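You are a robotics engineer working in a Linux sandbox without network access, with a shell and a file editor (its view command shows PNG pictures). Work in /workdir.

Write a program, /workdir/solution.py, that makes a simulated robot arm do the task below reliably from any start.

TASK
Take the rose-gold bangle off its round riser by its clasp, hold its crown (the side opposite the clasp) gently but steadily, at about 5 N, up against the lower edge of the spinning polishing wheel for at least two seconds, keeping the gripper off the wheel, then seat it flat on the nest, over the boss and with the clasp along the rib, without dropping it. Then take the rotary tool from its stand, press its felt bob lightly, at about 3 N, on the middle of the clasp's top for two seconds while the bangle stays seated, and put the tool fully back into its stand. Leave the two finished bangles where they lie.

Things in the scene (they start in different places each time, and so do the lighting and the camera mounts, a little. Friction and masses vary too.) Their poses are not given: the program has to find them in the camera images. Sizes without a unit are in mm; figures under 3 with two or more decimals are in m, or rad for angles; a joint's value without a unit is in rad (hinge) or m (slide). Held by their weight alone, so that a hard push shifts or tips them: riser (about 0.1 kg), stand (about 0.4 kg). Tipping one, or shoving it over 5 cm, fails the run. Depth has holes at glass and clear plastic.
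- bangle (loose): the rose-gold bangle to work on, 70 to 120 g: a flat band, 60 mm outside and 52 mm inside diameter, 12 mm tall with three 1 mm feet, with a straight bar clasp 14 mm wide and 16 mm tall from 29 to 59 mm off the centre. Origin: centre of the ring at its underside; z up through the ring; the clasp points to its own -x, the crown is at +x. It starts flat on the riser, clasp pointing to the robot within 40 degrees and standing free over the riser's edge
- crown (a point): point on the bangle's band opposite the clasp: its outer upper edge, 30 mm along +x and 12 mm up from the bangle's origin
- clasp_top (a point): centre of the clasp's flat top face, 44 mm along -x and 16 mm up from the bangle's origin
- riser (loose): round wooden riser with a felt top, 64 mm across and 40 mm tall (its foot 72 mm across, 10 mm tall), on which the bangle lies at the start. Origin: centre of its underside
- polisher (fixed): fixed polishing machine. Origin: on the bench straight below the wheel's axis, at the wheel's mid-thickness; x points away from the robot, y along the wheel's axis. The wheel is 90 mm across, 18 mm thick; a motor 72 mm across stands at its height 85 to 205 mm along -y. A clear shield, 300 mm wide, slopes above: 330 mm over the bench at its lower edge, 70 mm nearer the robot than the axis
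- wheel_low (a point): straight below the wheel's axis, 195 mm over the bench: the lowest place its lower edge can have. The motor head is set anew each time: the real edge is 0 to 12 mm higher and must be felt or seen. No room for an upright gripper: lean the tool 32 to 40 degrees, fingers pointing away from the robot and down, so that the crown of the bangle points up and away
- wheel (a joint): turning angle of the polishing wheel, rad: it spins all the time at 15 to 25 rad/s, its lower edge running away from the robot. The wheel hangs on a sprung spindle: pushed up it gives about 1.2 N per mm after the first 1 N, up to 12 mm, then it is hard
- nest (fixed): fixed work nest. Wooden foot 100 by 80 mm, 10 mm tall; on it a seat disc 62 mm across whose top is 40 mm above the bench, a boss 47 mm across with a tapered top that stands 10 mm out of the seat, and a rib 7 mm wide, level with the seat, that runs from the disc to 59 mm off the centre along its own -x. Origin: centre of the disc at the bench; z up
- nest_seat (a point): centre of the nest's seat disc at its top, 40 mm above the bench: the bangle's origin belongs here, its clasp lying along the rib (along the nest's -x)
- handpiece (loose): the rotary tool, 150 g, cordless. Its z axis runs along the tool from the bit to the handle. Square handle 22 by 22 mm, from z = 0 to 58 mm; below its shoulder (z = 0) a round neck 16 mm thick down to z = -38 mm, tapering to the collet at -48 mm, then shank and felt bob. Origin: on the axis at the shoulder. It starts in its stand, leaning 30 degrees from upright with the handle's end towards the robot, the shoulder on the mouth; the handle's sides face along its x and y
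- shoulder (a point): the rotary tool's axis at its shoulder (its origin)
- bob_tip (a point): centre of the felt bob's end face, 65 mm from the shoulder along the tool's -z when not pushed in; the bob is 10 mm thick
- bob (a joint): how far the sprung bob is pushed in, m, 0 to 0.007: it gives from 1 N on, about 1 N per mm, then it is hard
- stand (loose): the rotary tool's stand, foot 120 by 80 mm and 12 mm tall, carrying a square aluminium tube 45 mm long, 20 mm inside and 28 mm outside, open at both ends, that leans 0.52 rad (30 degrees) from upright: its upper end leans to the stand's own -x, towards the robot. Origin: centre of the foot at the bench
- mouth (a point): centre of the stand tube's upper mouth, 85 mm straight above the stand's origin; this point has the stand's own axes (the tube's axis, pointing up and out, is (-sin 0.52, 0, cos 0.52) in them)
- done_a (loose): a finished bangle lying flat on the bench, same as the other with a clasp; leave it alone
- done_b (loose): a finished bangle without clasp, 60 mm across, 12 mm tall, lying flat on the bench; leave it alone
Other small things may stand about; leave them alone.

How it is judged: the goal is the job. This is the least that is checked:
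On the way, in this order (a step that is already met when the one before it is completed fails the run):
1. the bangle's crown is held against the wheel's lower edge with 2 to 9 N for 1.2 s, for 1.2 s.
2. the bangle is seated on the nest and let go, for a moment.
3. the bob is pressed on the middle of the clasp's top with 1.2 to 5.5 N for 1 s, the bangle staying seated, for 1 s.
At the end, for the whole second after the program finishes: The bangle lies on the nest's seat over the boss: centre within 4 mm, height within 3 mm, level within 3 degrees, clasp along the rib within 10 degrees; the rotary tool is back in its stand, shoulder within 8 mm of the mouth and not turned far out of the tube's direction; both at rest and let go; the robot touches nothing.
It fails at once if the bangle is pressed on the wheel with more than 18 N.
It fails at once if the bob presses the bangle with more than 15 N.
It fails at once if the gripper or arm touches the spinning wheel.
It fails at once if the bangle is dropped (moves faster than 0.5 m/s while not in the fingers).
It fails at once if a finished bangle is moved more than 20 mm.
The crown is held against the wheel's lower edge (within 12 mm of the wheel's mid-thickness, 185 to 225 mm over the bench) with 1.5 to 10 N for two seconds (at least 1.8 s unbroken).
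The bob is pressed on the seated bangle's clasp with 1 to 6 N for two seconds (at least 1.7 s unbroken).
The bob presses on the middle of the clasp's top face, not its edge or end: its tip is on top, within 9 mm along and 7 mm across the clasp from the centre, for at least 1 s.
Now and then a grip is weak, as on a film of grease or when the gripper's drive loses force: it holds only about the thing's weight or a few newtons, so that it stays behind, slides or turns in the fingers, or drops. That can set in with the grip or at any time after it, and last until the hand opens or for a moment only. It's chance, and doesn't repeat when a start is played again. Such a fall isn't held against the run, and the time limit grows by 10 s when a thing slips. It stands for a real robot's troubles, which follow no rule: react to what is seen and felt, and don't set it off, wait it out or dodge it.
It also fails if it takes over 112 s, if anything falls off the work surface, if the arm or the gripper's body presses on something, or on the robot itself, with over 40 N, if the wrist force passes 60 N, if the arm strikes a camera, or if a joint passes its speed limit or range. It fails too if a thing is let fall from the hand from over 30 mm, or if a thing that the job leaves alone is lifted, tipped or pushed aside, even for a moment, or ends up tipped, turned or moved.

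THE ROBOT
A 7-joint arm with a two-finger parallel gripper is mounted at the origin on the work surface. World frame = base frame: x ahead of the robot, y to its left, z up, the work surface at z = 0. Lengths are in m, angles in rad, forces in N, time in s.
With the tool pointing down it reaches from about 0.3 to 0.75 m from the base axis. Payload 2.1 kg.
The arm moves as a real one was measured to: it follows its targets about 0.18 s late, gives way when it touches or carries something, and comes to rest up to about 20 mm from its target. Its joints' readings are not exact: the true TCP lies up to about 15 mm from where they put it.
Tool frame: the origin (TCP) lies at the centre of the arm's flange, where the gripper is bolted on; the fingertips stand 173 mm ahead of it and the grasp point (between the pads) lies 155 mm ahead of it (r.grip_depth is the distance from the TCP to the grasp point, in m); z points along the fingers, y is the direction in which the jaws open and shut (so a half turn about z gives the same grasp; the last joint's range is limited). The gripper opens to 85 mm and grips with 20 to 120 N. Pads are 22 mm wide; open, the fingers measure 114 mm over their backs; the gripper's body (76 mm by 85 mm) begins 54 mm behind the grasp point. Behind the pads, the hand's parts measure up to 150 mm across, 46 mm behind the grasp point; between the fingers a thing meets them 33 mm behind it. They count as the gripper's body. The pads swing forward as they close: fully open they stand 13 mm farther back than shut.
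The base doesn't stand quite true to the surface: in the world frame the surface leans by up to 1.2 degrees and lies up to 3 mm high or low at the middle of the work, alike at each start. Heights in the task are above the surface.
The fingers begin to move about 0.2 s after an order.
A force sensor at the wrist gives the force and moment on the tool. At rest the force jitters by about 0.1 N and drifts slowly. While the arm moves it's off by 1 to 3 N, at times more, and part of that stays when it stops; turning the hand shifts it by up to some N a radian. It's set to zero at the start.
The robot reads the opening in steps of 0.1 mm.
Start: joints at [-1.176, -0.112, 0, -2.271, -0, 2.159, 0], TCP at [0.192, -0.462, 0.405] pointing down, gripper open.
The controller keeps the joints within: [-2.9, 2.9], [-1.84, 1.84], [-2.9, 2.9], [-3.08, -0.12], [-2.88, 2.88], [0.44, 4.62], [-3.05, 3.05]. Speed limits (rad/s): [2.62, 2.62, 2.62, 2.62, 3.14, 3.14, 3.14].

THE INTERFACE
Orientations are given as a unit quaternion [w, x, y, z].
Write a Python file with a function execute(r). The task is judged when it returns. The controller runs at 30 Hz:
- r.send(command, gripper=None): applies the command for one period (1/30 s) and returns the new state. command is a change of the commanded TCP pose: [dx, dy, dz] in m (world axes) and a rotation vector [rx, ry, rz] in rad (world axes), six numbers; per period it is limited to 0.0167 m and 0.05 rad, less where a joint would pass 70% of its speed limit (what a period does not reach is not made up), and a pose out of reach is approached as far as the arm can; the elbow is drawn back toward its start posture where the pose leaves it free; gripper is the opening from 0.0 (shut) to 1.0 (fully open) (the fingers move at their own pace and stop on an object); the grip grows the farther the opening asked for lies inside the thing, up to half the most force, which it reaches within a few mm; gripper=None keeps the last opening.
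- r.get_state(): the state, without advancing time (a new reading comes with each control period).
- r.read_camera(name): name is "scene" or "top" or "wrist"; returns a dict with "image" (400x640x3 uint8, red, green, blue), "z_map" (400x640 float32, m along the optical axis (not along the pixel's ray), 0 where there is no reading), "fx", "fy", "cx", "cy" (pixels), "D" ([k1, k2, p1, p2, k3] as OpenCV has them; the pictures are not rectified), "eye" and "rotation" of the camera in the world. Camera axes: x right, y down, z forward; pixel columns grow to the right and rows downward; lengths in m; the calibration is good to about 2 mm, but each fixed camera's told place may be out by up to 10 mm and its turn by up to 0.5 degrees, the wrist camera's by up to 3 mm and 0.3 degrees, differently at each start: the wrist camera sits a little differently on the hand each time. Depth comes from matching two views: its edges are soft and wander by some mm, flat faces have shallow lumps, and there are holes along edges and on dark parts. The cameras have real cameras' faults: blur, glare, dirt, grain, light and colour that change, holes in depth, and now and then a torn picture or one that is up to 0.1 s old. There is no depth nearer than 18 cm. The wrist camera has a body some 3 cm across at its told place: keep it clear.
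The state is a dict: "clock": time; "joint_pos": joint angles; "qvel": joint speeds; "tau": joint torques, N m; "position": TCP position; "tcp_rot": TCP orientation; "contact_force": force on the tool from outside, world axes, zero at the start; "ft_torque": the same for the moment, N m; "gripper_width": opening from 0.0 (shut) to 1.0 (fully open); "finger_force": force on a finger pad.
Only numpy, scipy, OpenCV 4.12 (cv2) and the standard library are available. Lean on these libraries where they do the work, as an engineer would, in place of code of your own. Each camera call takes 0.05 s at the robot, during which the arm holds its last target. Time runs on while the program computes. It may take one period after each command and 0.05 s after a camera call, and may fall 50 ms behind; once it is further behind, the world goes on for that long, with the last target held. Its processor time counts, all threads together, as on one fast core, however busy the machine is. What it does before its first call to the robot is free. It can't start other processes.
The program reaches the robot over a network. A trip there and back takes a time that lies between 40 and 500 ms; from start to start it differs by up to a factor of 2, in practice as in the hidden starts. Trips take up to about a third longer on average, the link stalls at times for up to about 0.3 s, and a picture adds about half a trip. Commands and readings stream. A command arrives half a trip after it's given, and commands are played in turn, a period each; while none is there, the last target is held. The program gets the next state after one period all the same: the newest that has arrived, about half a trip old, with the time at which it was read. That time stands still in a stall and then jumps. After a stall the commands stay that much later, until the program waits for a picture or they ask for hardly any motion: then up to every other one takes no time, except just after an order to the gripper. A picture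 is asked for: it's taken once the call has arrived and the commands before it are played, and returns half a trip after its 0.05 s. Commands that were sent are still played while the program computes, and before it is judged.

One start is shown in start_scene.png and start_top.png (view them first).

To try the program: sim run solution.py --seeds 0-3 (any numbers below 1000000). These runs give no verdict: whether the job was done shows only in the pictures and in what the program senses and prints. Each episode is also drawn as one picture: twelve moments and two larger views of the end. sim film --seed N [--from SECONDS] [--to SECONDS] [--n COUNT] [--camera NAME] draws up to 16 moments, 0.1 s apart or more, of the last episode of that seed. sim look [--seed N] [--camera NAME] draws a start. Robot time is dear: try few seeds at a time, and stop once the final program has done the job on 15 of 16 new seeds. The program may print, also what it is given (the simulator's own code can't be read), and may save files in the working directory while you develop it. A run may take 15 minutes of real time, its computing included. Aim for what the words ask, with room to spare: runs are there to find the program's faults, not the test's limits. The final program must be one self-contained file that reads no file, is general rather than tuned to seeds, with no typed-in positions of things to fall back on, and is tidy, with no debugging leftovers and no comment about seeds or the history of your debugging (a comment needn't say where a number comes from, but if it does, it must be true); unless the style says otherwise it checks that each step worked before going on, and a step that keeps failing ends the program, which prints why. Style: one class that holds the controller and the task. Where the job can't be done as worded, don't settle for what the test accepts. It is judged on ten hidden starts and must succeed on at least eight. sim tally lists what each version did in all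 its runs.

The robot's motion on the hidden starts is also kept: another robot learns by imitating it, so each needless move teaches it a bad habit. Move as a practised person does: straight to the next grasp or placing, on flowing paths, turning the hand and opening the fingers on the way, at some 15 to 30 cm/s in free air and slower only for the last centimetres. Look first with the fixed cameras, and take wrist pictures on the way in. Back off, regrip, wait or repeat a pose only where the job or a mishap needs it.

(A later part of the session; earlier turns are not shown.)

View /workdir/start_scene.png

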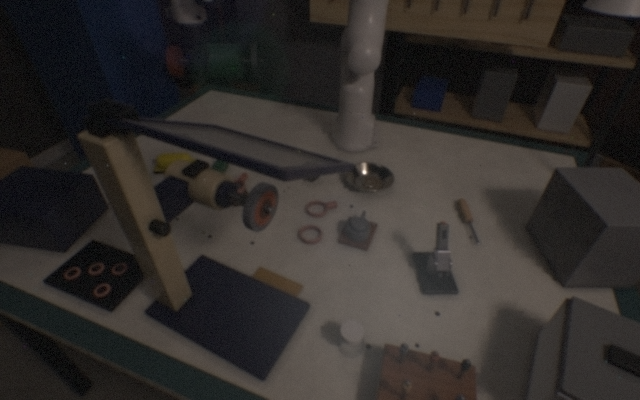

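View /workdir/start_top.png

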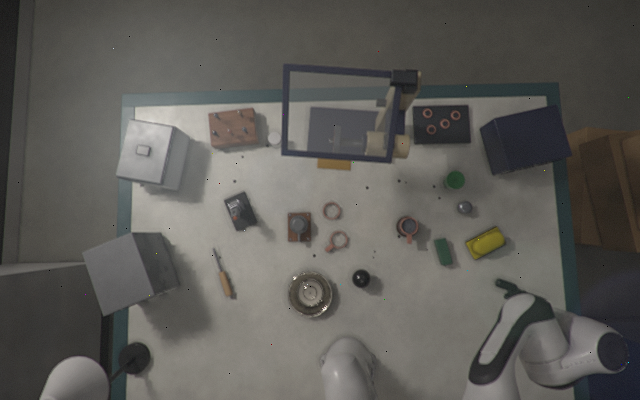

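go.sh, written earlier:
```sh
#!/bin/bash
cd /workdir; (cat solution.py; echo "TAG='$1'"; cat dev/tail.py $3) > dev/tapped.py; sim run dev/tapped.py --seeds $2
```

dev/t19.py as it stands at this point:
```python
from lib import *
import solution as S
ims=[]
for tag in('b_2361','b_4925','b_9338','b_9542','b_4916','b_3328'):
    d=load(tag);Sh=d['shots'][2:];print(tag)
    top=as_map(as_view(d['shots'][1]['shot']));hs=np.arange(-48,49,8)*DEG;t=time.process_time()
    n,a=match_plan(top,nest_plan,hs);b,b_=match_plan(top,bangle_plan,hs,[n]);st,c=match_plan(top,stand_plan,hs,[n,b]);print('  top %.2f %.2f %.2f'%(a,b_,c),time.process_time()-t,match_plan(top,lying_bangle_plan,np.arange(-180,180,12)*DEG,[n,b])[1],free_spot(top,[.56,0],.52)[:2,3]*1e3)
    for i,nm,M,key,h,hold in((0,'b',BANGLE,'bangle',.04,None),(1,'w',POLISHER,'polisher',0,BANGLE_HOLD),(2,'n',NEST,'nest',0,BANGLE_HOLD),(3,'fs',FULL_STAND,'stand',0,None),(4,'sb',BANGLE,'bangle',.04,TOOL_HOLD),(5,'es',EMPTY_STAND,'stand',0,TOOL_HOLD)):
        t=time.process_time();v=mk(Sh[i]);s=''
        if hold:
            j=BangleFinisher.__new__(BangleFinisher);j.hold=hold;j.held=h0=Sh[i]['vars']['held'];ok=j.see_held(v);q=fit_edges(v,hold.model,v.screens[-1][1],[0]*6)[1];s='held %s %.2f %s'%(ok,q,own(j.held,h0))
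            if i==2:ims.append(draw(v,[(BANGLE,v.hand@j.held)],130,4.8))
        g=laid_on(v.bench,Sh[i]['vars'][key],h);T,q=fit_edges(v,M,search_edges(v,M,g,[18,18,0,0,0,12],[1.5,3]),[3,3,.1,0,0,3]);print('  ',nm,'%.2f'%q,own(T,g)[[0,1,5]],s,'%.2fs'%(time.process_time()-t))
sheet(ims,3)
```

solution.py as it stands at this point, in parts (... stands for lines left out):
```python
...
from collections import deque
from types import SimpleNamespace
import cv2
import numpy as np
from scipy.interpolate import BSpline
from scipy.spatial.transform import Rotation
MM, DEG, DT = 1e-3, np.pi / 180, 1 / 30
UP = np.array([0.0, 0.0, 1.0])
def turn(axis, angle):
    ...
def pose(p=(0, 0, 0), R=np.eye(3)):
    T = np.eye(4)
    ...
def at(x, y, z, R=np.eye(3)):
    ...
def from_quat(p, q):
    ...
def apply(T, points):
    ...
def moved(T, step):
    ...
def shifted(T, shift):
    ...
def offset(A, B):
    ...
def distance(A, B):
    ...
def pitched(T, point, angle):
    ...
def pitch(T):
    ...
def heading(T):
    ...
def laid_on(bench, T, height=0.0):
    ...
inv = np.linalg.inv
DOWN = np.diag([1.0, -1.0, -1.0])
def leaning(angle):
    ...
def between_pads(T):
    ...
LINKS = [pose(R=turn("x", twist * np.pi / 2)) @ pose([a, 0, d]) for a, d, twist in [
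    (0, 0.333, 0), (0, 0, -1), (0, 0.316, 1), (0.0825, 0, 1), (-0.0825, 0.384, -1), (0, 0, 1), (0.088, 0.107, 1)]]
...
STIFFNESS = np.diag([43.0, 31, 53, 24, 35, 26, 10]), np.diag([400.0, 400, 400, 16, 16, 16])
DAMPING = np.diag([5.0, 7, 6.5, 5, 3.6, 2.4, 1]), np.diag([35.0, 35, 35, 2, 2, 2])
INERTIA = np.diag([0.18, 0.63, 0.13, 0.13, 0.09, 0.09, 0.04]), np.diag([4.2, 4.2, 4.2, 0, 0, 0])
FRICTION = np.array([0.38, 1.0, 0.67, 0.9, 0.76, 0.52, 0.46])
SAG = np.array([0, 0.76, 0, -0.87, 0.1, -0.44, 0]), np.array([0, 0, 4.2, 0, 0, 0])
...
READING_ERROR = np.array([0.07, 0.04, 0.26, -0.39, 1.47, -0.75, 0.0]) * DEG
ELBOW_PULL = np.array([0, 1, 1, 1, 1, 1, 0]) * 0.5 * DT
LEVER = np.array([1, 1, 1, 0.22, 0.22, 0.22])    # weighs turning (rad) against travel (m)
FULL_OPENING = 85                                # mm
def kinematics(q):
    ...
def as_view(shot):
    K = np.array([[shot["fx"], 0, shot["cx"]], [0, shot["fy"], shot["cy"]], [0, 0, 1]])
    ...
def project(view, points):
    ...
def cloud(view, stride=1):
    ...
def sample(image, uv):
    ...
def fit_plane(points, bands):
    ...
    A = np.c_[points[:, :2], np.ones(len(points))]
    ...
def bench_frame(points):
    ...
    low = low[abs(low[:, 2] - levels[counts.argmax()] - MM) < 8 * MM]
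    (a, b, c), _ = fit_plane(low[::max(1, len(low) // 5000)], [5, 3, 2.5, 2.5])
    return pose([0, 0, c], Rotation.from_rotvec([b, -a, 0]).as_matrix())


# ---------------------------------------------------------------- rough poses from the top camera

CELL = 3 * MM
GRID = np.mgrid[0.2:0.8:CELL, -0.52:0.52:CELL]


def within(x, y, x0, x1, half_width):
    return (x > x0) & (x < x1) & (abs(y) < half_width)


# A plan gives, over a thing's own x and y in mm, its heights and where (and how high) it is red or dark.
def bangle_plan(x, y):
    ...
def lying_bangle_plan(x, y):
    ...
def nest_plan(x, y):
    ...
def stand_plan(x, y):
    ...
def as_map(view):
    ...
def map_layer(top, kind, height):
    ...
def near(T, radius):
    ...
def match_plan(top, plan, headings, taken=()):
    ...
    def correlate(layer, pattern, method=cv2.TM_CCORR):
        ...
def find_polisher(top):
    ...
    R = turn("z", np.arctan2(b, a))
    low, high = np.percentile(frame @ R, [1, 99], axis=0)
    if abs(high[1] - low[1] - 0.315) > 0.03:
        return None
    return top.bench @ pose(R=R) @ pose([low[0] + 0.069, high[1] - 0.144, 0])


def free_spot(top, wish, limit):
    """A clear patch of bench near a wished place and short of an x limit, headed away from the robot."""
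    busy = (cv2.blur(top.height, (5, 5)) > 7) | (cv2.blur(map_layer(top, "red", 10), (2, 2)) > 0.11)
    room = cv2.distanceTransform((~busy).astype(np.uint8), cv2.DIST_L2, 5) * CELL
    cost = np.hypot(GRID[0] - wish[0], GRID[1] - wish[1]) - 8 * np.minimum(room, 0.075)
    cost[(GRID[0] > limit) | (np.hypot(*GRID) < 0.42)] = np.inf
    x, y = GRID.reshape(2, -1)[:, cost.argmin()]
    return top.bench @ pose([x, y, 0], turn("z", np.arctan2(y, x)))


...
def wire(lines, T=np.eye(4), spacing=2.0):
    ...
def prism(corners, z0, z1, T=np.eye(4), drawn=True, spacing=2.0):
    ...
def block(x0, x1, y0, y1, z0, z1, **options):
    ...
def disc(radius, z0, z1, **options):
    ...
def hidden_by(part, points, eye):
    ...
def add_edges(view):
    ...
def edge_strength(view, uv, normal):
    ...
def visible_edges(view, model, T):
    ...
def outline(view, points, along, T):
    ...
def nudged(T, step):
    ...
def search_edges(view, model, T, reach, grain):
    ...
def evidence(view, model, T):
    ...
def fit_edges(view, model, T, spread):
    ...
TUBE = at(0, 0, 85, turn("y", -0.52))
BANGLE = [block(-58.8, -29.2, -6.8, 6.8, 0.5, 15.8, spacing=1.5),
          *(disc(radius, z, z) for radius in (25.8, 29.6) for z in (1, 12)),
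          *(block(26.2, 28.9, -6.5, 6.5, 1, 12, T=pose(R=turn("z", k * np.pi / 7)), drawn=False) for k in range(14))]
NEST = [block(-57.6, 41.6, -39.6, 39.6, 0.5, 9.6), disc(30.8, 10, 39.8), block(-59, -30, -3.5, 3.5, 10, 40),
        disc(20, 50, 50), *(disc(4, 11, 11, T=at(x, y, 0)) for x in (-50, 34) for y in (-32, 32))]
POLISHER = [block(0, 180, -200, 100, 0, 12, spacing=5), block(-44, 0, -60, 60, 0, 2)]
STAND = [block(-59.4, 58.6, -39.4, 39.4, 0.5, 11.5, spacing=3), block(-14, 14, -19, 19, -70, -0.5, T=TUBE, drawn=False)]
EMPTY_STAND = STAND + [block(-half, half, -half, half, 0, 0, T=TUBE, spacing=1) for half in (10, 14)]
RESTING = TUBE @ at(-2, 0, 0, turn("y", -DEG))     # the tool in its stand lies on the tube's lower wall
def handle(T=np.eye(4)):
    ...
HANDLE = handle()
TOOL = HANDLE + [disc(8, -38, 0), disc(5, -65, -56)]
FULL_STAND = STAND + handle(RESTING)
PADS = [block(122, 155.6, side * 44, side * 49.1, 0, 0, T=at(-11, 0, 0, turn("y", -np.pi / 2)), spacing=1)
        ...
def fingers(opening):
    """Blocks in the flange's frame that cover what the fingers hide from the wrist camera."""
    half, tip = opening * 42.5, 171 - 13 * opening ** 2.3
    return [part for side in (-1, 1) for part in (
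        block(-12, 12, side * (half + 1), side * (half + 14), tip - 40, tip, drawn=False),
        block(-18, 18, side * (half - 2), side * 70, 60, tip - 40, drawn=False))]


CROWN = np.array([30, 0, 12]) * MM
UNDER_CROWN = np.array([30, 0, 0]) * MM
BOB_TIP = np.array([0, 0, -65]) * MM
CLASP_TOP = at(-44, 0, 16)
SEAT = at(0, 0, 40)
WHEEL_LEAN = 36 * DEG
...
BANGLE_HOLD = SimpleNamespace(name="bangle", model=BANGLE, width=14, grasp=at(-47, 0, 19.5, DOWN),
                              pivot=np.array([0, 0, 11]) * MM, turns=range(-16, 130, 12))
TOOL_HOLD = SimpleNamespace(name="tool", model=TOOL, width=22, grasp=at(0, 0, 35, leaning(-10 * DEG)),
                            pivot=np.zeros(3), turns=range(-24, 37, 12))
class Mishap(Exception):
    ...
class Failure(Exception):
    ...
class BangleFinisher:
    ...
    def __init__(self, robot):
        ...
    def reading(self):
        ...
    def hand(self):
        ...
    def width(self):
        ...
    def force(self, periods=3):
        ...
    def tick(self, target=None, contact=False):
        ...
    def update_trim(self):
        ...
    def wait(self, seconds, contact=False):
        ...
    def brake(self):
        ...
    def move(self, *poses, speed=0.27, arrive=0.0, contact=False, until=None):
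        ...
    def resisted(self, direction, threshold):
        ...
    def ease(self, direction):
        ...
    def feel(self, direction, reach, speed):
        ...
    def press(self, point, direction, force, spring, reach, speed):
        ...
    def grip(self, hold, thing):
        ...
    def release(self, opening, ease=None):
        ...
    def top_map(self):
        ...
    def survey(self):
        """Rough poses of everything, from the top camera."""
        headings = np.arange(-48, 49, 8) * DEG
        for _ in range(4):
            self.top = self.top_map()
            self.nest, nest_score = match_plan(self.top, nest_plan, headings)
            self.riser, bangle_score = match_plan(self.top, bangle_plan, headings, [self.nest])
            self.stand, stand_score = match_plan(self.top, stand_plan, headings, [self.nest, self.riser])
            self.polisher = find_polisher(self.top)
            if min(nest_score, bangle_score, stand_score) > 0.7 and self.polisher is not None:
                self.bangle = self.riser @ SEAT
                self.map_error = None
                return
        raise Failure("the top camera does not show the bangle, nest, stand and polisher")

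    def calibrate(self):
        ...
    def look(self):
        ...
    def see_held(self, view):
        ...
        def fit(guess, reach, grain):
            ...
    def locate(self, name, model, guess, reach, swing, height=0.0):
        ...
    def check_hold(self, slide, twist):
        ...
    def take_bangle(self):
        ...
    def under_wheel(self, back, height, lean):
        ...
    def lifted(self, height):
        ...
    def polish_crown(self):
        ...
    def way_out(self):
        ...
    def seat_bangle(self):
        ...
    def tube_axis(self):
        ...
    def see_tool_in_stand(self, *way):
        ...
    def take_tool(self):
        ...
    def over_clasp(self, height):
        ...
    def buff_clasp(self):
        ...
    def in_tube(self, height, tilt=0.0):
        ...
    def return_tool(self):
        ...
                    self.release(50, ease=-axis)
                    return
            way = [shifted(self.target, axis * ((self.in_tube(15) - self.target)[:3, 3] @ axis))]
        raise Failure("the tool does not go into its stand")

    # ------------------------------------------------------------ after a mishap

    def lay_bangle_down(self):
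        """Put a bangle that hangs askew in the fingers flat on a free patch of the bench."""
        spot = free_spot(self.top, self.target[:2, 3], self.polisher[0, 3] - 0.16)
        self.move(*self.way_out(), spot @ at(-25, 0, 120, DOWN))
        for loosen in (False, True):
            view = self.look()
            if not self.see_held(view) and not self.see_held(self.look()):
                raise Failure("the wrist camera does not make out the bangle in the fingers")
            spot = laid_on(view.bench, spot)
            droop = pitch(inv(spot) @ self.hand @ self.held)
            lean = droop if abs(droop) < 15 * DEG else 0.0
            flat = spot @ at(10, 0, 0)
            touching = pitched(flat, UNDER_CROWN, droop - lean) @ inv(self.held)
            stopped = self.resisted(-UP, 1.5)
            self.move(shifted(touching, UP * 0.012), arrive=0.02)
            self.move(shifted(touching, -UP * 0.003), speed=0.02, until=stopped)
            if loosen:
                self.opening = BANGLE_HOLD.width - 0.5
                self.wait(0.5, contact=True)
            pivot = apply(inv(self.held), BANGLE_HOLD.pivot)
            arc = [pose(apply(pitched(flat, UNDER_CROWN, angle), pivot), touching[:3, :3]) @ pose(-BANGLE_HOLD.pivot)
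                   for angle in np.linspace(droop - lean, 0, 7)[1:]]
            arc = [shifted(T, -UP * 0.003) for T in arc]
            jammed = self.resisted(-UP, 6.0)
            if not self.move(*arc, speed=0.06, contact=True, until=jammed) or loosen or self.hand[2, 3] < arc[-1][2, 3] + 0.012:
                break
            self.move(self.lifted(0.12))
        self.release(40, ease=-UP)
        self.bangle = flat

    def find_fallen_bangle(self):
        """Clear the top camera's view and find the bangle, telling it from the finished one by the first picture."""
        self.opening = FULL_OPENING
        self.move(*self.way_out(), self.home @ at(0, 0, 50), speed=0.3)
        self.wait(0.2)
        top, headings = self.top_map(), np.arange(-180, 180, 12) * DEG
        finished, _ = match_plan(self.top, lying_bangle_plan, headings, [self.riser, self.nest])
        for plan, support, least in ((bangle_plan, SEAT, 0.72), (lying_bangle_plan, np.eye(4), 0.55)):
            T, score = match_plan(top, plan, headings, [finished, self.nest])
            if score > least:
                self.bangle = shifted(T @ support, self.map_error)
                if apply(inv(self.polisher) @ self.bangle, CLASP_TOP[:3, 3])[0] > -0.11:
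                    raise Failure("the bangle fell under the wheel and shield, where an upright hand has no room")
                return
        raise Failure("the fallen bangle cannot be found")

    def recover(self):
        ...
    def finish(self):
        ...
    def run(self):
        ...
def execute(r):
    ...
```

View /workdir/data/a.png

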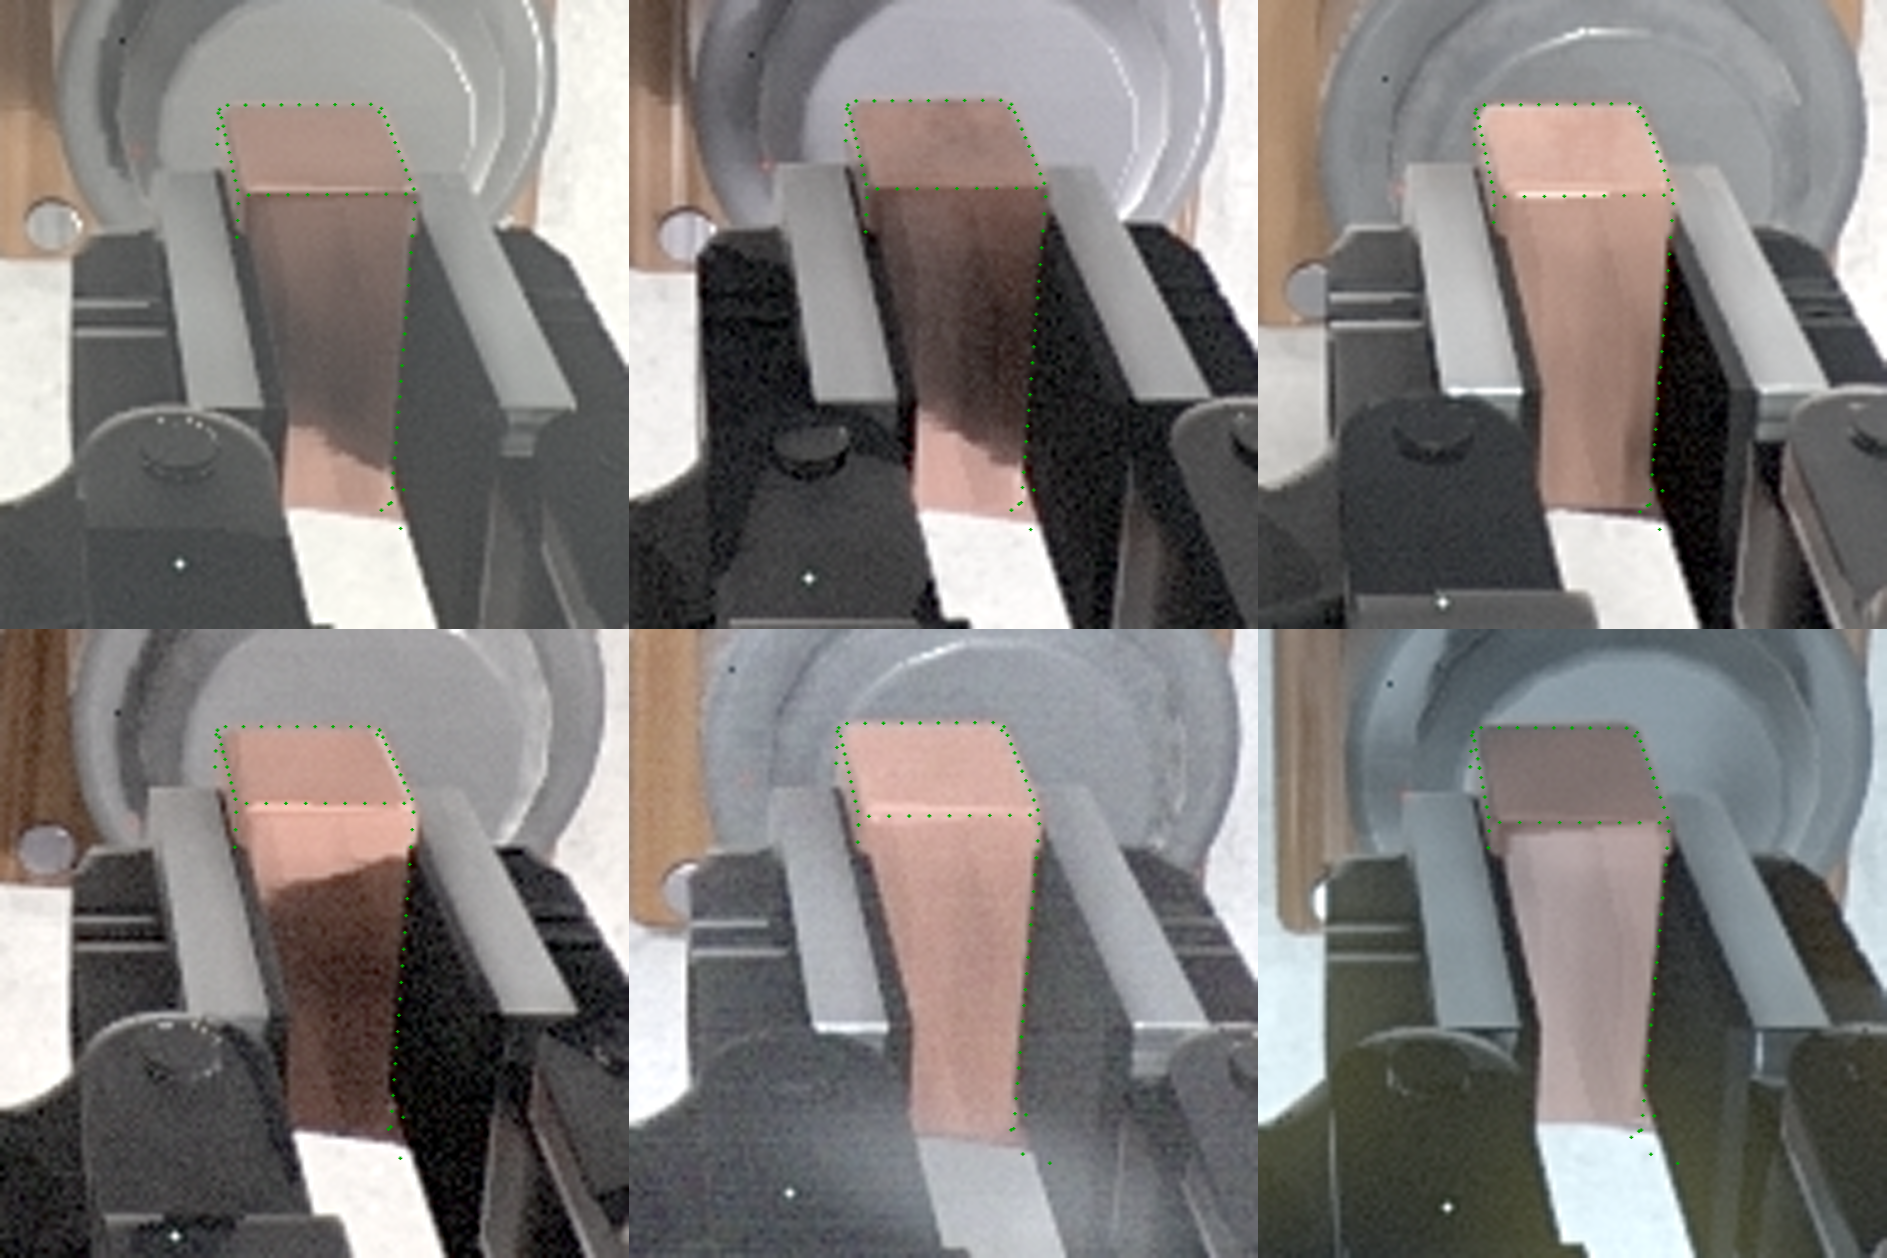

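```bash
cd /workdir; python3 - <<'E'
s=open('solution.py').read()
def rep(a,b):
    global s
    assert s.count(a)==1,(s.count(a),a)
    s=s.replace(a,b)
rep('''        block(-12, 12, side * (half + 1), side * (half + 14), tip - 40, tip, drawn=False),
        block(-18, 18, side * (half - 2), side * 70, 60, tip - 40, drawn=False))]''','''        block(-12, 12, side * (half + 1), side * (half + 14), tip - 50, tip, drawn=False),
        block(-18, 18, side * (half + 3), side * 70, 60, tip - 42, drawn=False))]''')
rep('''    busy = (cv2.blur(top.height, (5, 5)) > 7) | (cv2.blur(map_layer(top, "red", 10), (2, 2)) > 0.11)
''','''    busy = cv2.blur(top.height, (7, 7)) > 6
    for T in taken:
        busy |= near(T, 0.055)
''')
rep("def free_spot(top, wish, limit):","def free_spot(top, wish, limit, taken):")
rep('''        headings = np.arange(-48, 49, 8) * DEG
        for _ in range(4):''','''        headings = np.arange(-48, 49, 8) * DEG
        for least in (0.72, 0.7, 0.65, 0.55):''')
rep("stand_score) > 0.7 and","stand_score) > least and")
rep('''    def lay_bangle_down(self):''','''    def finished_bangles(self):
        found = []
        for _ in range(2):
            found.append(match_plan(self.top, lying_bangle_plan, ALL_ROUND, [self.riser, self.nest, *found])[0])
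        return found

    def lay_bangle_down(self):''')
rep("self.polisher[0, 3] - 0.16)","self.polisher[0, 3] - 0.16, self.finished_bangles())")
rep('''        top, headings = self.top_map(), np.arange(-180, 180, 12) * DEG
        finished, _ = match_plan(self.top, lying_bangle_plan, headings, [self.riser, self.nest])
''','''        top, taken = self.top_map(), [self.nest, *self.finished_bangles()]
''')
rep("match_plan(top, plan, headings, [finished, self.nest])","match_plan(top, plan, ALL_ROUND, taken)")
rep("CELL = 3 * MM\n","CELL = 3 * MM\nALL_ROUND = np.arange(-180, 180, 12) * DEG\n")
open('solution.py','w').write(s)
E
sed -i "s/free_spot(top,\[.56,0\],.52)/free_spot(top,[.56,0],.52,(lambda f:[f,match_plan(top,lying_bangle_plan,ALL_ROUND,[n,b,f])[0]])(match_plan(top,lying_bangle_plan,ALL_ROUND,[n,b])[0]))/" dev/t19.py; OMP_NUM_THREADS=1 python3 dev/t19.py | grep -E "top|   w|   n"
cat > dev/ramp.py <<'E'
_grip=BangleFinisher.grip
def grip(self,hold,thing):
    _grip(self,hold,thing)
    keep=self.hold;self.hold=None;out=[]
    for d in(-4,-2,-1,-.6,-.3,-.15,-.05,.1,.3):
        self.opening=hold.width+d;self.wait(.8,contact=True);out.append('%.2f:%.1fN/%.1f'%(d,self.state['finger_force'],self.width))
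    print(*out);_grip(self,hold,thing)
BangleFinisher.grip=grip
E
dev/go.sh c 8-8 dev/ramp.py; dev/go.sh d 9-11
```

```text
  top 0.90 0.77 0.85 0.21430736000000006 0.7233251333236694 [ 491. -109.]
   w 0.76 [ 2.9  1.7 -0.5] held True 0.87 [-0.1 -0.   0.2  0.4  1.1  0.3] 0.12s
   n 0.79 [ 3.4  3.2 -0.3] held True 0.84 [ 1.9  0.5 -1.5  0.2 -0.2  0.3] 0.13s
  top 0.92 0.79 0.83 0.21929071799999988 0.8964293003082275 [ 497. -103.]
   w 0.86 [-1.8  2.1 -0.4] held True 0.83 [-0.1 -0.1  0.7  0.2  0.5  0.3] 0.11s
   n 0.82 [-1.4  2.9  0.3] held True 0.82 [ 1.4  0.5 -1.4  0.1 -0.   0.4] 0.13s
  top 0.89 0.82 0.86 0.21806544500000014 0.8602504134178162 [ 518. -100.]
   w 0.91 [ 1.1  4.  -0.3] held True 0.86 [-1.4 -0.5  2.3  0.2  1.2  0.4] 0.11s
   n 0.81 [-0.3  2.7  0.2] held True 0.77 [0.1 0.3 0.8 0.2 0.2 0.7] 0.13s
  top 0.91 0.83 0.82 0.20961400200000035 0.8150681853294373 [ 518. -100.]
   w 0.94 [0.7 3.9 1.5] held True 0.81 [ 1.7  0.2 -1.4  0.2  0.5  0.2] 0.11s
   n 0.78 [-4.1  4.6 -3.7] held True 0.81 [ 1.2  0.  -0.1  0.1 -0.7  0.1] 0.14s
  top 0.91 0.77 0.86 0.2194694100000003 0.6532154083251953 [410.  92.]
   w 0.82 [4.3 2.6 0.3] held True 0.84 [ 0.9  0.1 -0.8  0.3  0.5  0.4] 0.12s
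   n 0.81 [1.1 5.9 0.5] held True 0.87 [ 1.6  0.2 -1.2  0.1 -0.8  0.3] 0.13s
  top 0.93 0.80 0.85 0.21578125100000012 0.9001519083976746 [ 512. -106.]
   w 0.77 [3.1 3.4 0.1] held True 0.70 [-0.2 -0.3 -4.   0.1  3.9  0.2] 0.12s
   n 0.84 [2.2 5.5 1.1] held True 0.66 [ 0.1 -0.3 -3.9  0.1  3.6  0.1] 0.13s
seed 8: ran (53.39 s, 1.29 s of it while the program computed)
  peaks (forces smoothed over 0.04 s; joint_speed as a share of its limit): {'wrist_N': 8.39, 'joint_speed': 0.47}
  printed:
       bangle 0.83 [-2.1  2.9 -0.   0.  -0.  -2.1]
    -4.00:60.6N/12.3 -2.00:60.6N/12.3 -1.00:29.8N/13.1 -0.60:17.1N/13.4 -0.30:7.6N/13.7 -0.15:3.1N/13.9 -0.05:0.5N/14.0 0.10:0.0N/14.1 0.30:0.0N/14.3
       held bangle 0.83 [-0.4 -0.2 -1.2  0.2  0.7  0.2]
       polisher 0.77 [ 3.   2.9  0.   0.  -0.   0. ]
    21.7 s: held 5.0 N with the bangle
       held bangle 0.74 [ 0.6  0.  -1.4  0.1 -0.9  0.2]
       nest 0.83 [-1.7  1.8 -0.  -0.  -0.  -0.4]
       tool in its stand 0.84 [-0.3  1.1 -0.   0.   0.  -2.1]
    -4.00:59.9N/21.2 -2.00:59.9N/21.2 -1.00:57.7N/21.2 -0.60:32.0N/21.5 -0.30:12.6N/21.8 -0.15:2.9N/21.9 -0.05:0.1N/21.9 0.10:0.0N/22.0 0.30:0.0N/22.3
       held tool 0.69 [-2.   0.1 -0.5 -0.   1.3  0.4]
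       seated bangle 0.84 [ 1.7  0.6  0.  -0.   0.  -0.6]
    44.9 s: held 3.4 N with the tool
       held tool 0.67 [-1.9  0.1 -0.5 -0.1  1.3  0.4]
       stand 0.93 [-0.6 -0.1 -0.1 -0.   0.   0.1]
       tool in its stand 0.79 [10.6 -0.6 -0.   0.  -0.  -0.2]
    51.6 s: done
    log c_1414
seed 8 drawn, picture: /workdir/pics/film_20_8.png
1 run
seed 9: ran (38.16 s, 0.76 s of it while the program computed)
  peaks (forces smoothed over 0.04 s; joint_speed as a share of its limit): {'wrist_N': 10.03, 'joint_speed': 0.41}
  printed:
       bangle 0.84 [ -4.6 -10.3  -0.    0.   -0.   -4. ]
       held bangle 0.80 [ 0.4 -0.1 -0.9  0.1  0.7  0. ]
       polisher 0.88 [ 1.9  2.7  0.  -0.  -0.   0.7]
    13.8 s: held 4.8 N with the bangle
       held bangle 0.81 [ 0.8 -0.  -0.2  0.1 -1.  -0. ]
       nest 0.76 [-3.5  1.9 -0.  -0.  -0.   1.6]
       tool in its stand 0.87 [-0.5  3.3 -0.   0.  -0.  -0.7]
       held tool 0.76 [-0.3  0.3 -1.3 -0.1  1.1  0.3]
       seated bangle 0.87 [ 1.6  1.4  0.  -0.  -0.  -0. ]
    29.7 s: held 3.3 N with the tool
       held tool 0.72 [-0.2  0.2 -1.7 -0.1  1.1  0.4]
       stand 0.91 [-0.7  0.3 -0.  -0.   0.   0.2]
       tool in its stand 0.82 [9.5 0.6 0.  0.  0.  0.8]
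    36.5 s: done
    log d_2414
seed 10: ran (81.04 s, 1.97 s of it while the program computed)
  peaks (forces smoothed over 0.04 s; joint_speed as a share of its limit): {'wrist_N': 7.34, 'joint_speed': 0.4}
  printed:
       bangle 0.89 [ 1.  -4.3 -0.1  0.  -0.   0.5]
       held bangle 0.73 [ 0.1 -0.2 -1.2  0.3  1.7  0.3]
       polisher 0.86 [ 1.4  5.1 -0.1  0.  -0.   0.1]
    13.5 s: held 4.7 N with the bangle
       held bangle 0.81 [ 1.9  0.6 -2.8  0.5 -0.3  0.5]
       nest 0.80 [-1.3  3.5 -0.   0.  -0.   3.7]
       held bangle 0.81 [ 3.2  1.3 -4.2  0.6 -1.   0.8]
       nest 0.78 [ 0.1  0.3 -0.   0.   0.   0.1]
       held bangle 0.76 [ 2.4  1.1 -5.2  0.7  1.6  0.7]
       nest 0.86 [-0.  -0.1 -0.  -0.  -0.  -0. ]
    26.4 s: the bangle does not go down on the seat
       held bangle 0.79 [ 3.4  1.2 -4.3  0.7 -1.2  0.6]
       bangle 0.90 [-3.5 -1.8 -0.  -0.  -0.   0.1]
       held bangle 0.78 [ 2.3  0.1 -3.9  0.2 -1.2 -0. ]
       nest 0.82 [ 0.   0.2 -0.   0.   0.   0.2]
       held bangle 0.78 [ 2.3  0.2 -3.9  0.3 -1.3  0.1]
       nest 0.79 [-0.  -0.  -0.1  0.   0.  -0. ]
       held bangle 0.80 [ 2.4  0.3 -4.7  0.4 -0.8  0.1]
       nest 0.79 [-0.1 -0.  -0.   0.   0.  -0. ]
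    46.5 s: the bangle does not go down on the seat
       held bangle 0.77 [ 3.3  0.4 -3.8  0.4 -2.6  0.1]
       bangle 0.88 [-1.9 -0.4 -0.  -0.   0.   0.4]
       held bangle 0.77 [ 2.1  0.1 -3.8  0.2 -1.2  0. ]
       nest 0.81 [ 0.  -0.  -0.   0.  -0.  -0.1]
       held bangle 0.74 [ 2.1  0.  -3.1  0.3 -2.  -0. ]
       nest 0.80 [-0.  -0.  -0.  -0.   0.   0.1]
       tool in its stand 0.83 [ 0.   2.8 -0.1 -0.  -0.   6.1]
       held tool 0.80 [-0.6 -0.1 -0.9 -0.2  1.   0.3]
       seated bangle 0.88 [ 1.1  1.7 -0.  -0.   0.  -0.3]
    72.6 s: held 2.9 N with the tool
       held tool 0.71 [-0.4 -0.2 -1.6 -0.5  0.9  0.6]
       stand 0.85 [-1.   0.3 -0.1  0.  -0.   0.3]
       tool in its stand 0.72 [ 7.6  0.5 -0.1  0.  -0.   1.2]
    79.1 s: done
    log d_6606
seed 11: ran (38.48 s, 1.0 s of it while the program computed)
  peaks (forces smoothed over 0.04 s; joint_speed as a share of its limit): {'wrist_N': 10.01, 'joint_speed': 0.49}
  printed:
       bangle 0.83 [ 7.5 -7.9 -0.1  0.   0.  -1.9]
       held bangle 0.84 [ 0.2 -0.2 -1.8  0.2  0.9 -0.1]
       polisher 0.81 [ 2.4  6.  -0.1  0.   0.  -0. ]
    13.8 s: held 4.8 N with the bangle
       held bangle 0.86 [ 0.5  0.  -3.   0.4  1.5  0.1]
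       nest 0.79 [ 2.   5.8 -0.1  0.   0.  -2.1]
       tool in its stand 0.68 [ 4.3  3.4 -0.1 -0.  -0.  -0.2]
       held tool 0.77 [-1.5  0.  -1.1 -0.   1.1  0.8]
       seated bangle 0.85 [ 1.6  0.8 -0.   0.  -0.  -1.2]
    29.7 s: held 3.1 N with the tool
       held tool 0.63 [-1.3  0.1 -1.8 -0.3  1.4  1.9]
       stand 0.74 [-1.3 -0.1 -0.1  0.   0.   0. ]
       tool in its stand 0.72 [11.7  0.4 -0.1 -0.   0.   0.1]
    36.9 s: done
    log d_4271
seed 9 drawn, picture: /workdir/pics/film_23_9.png
seed 10 drawn, picture: /workdir/pics/film_23_10.png
seed 11 drawn, picture: /workdir/pics/film_23_11.png
3 run
```

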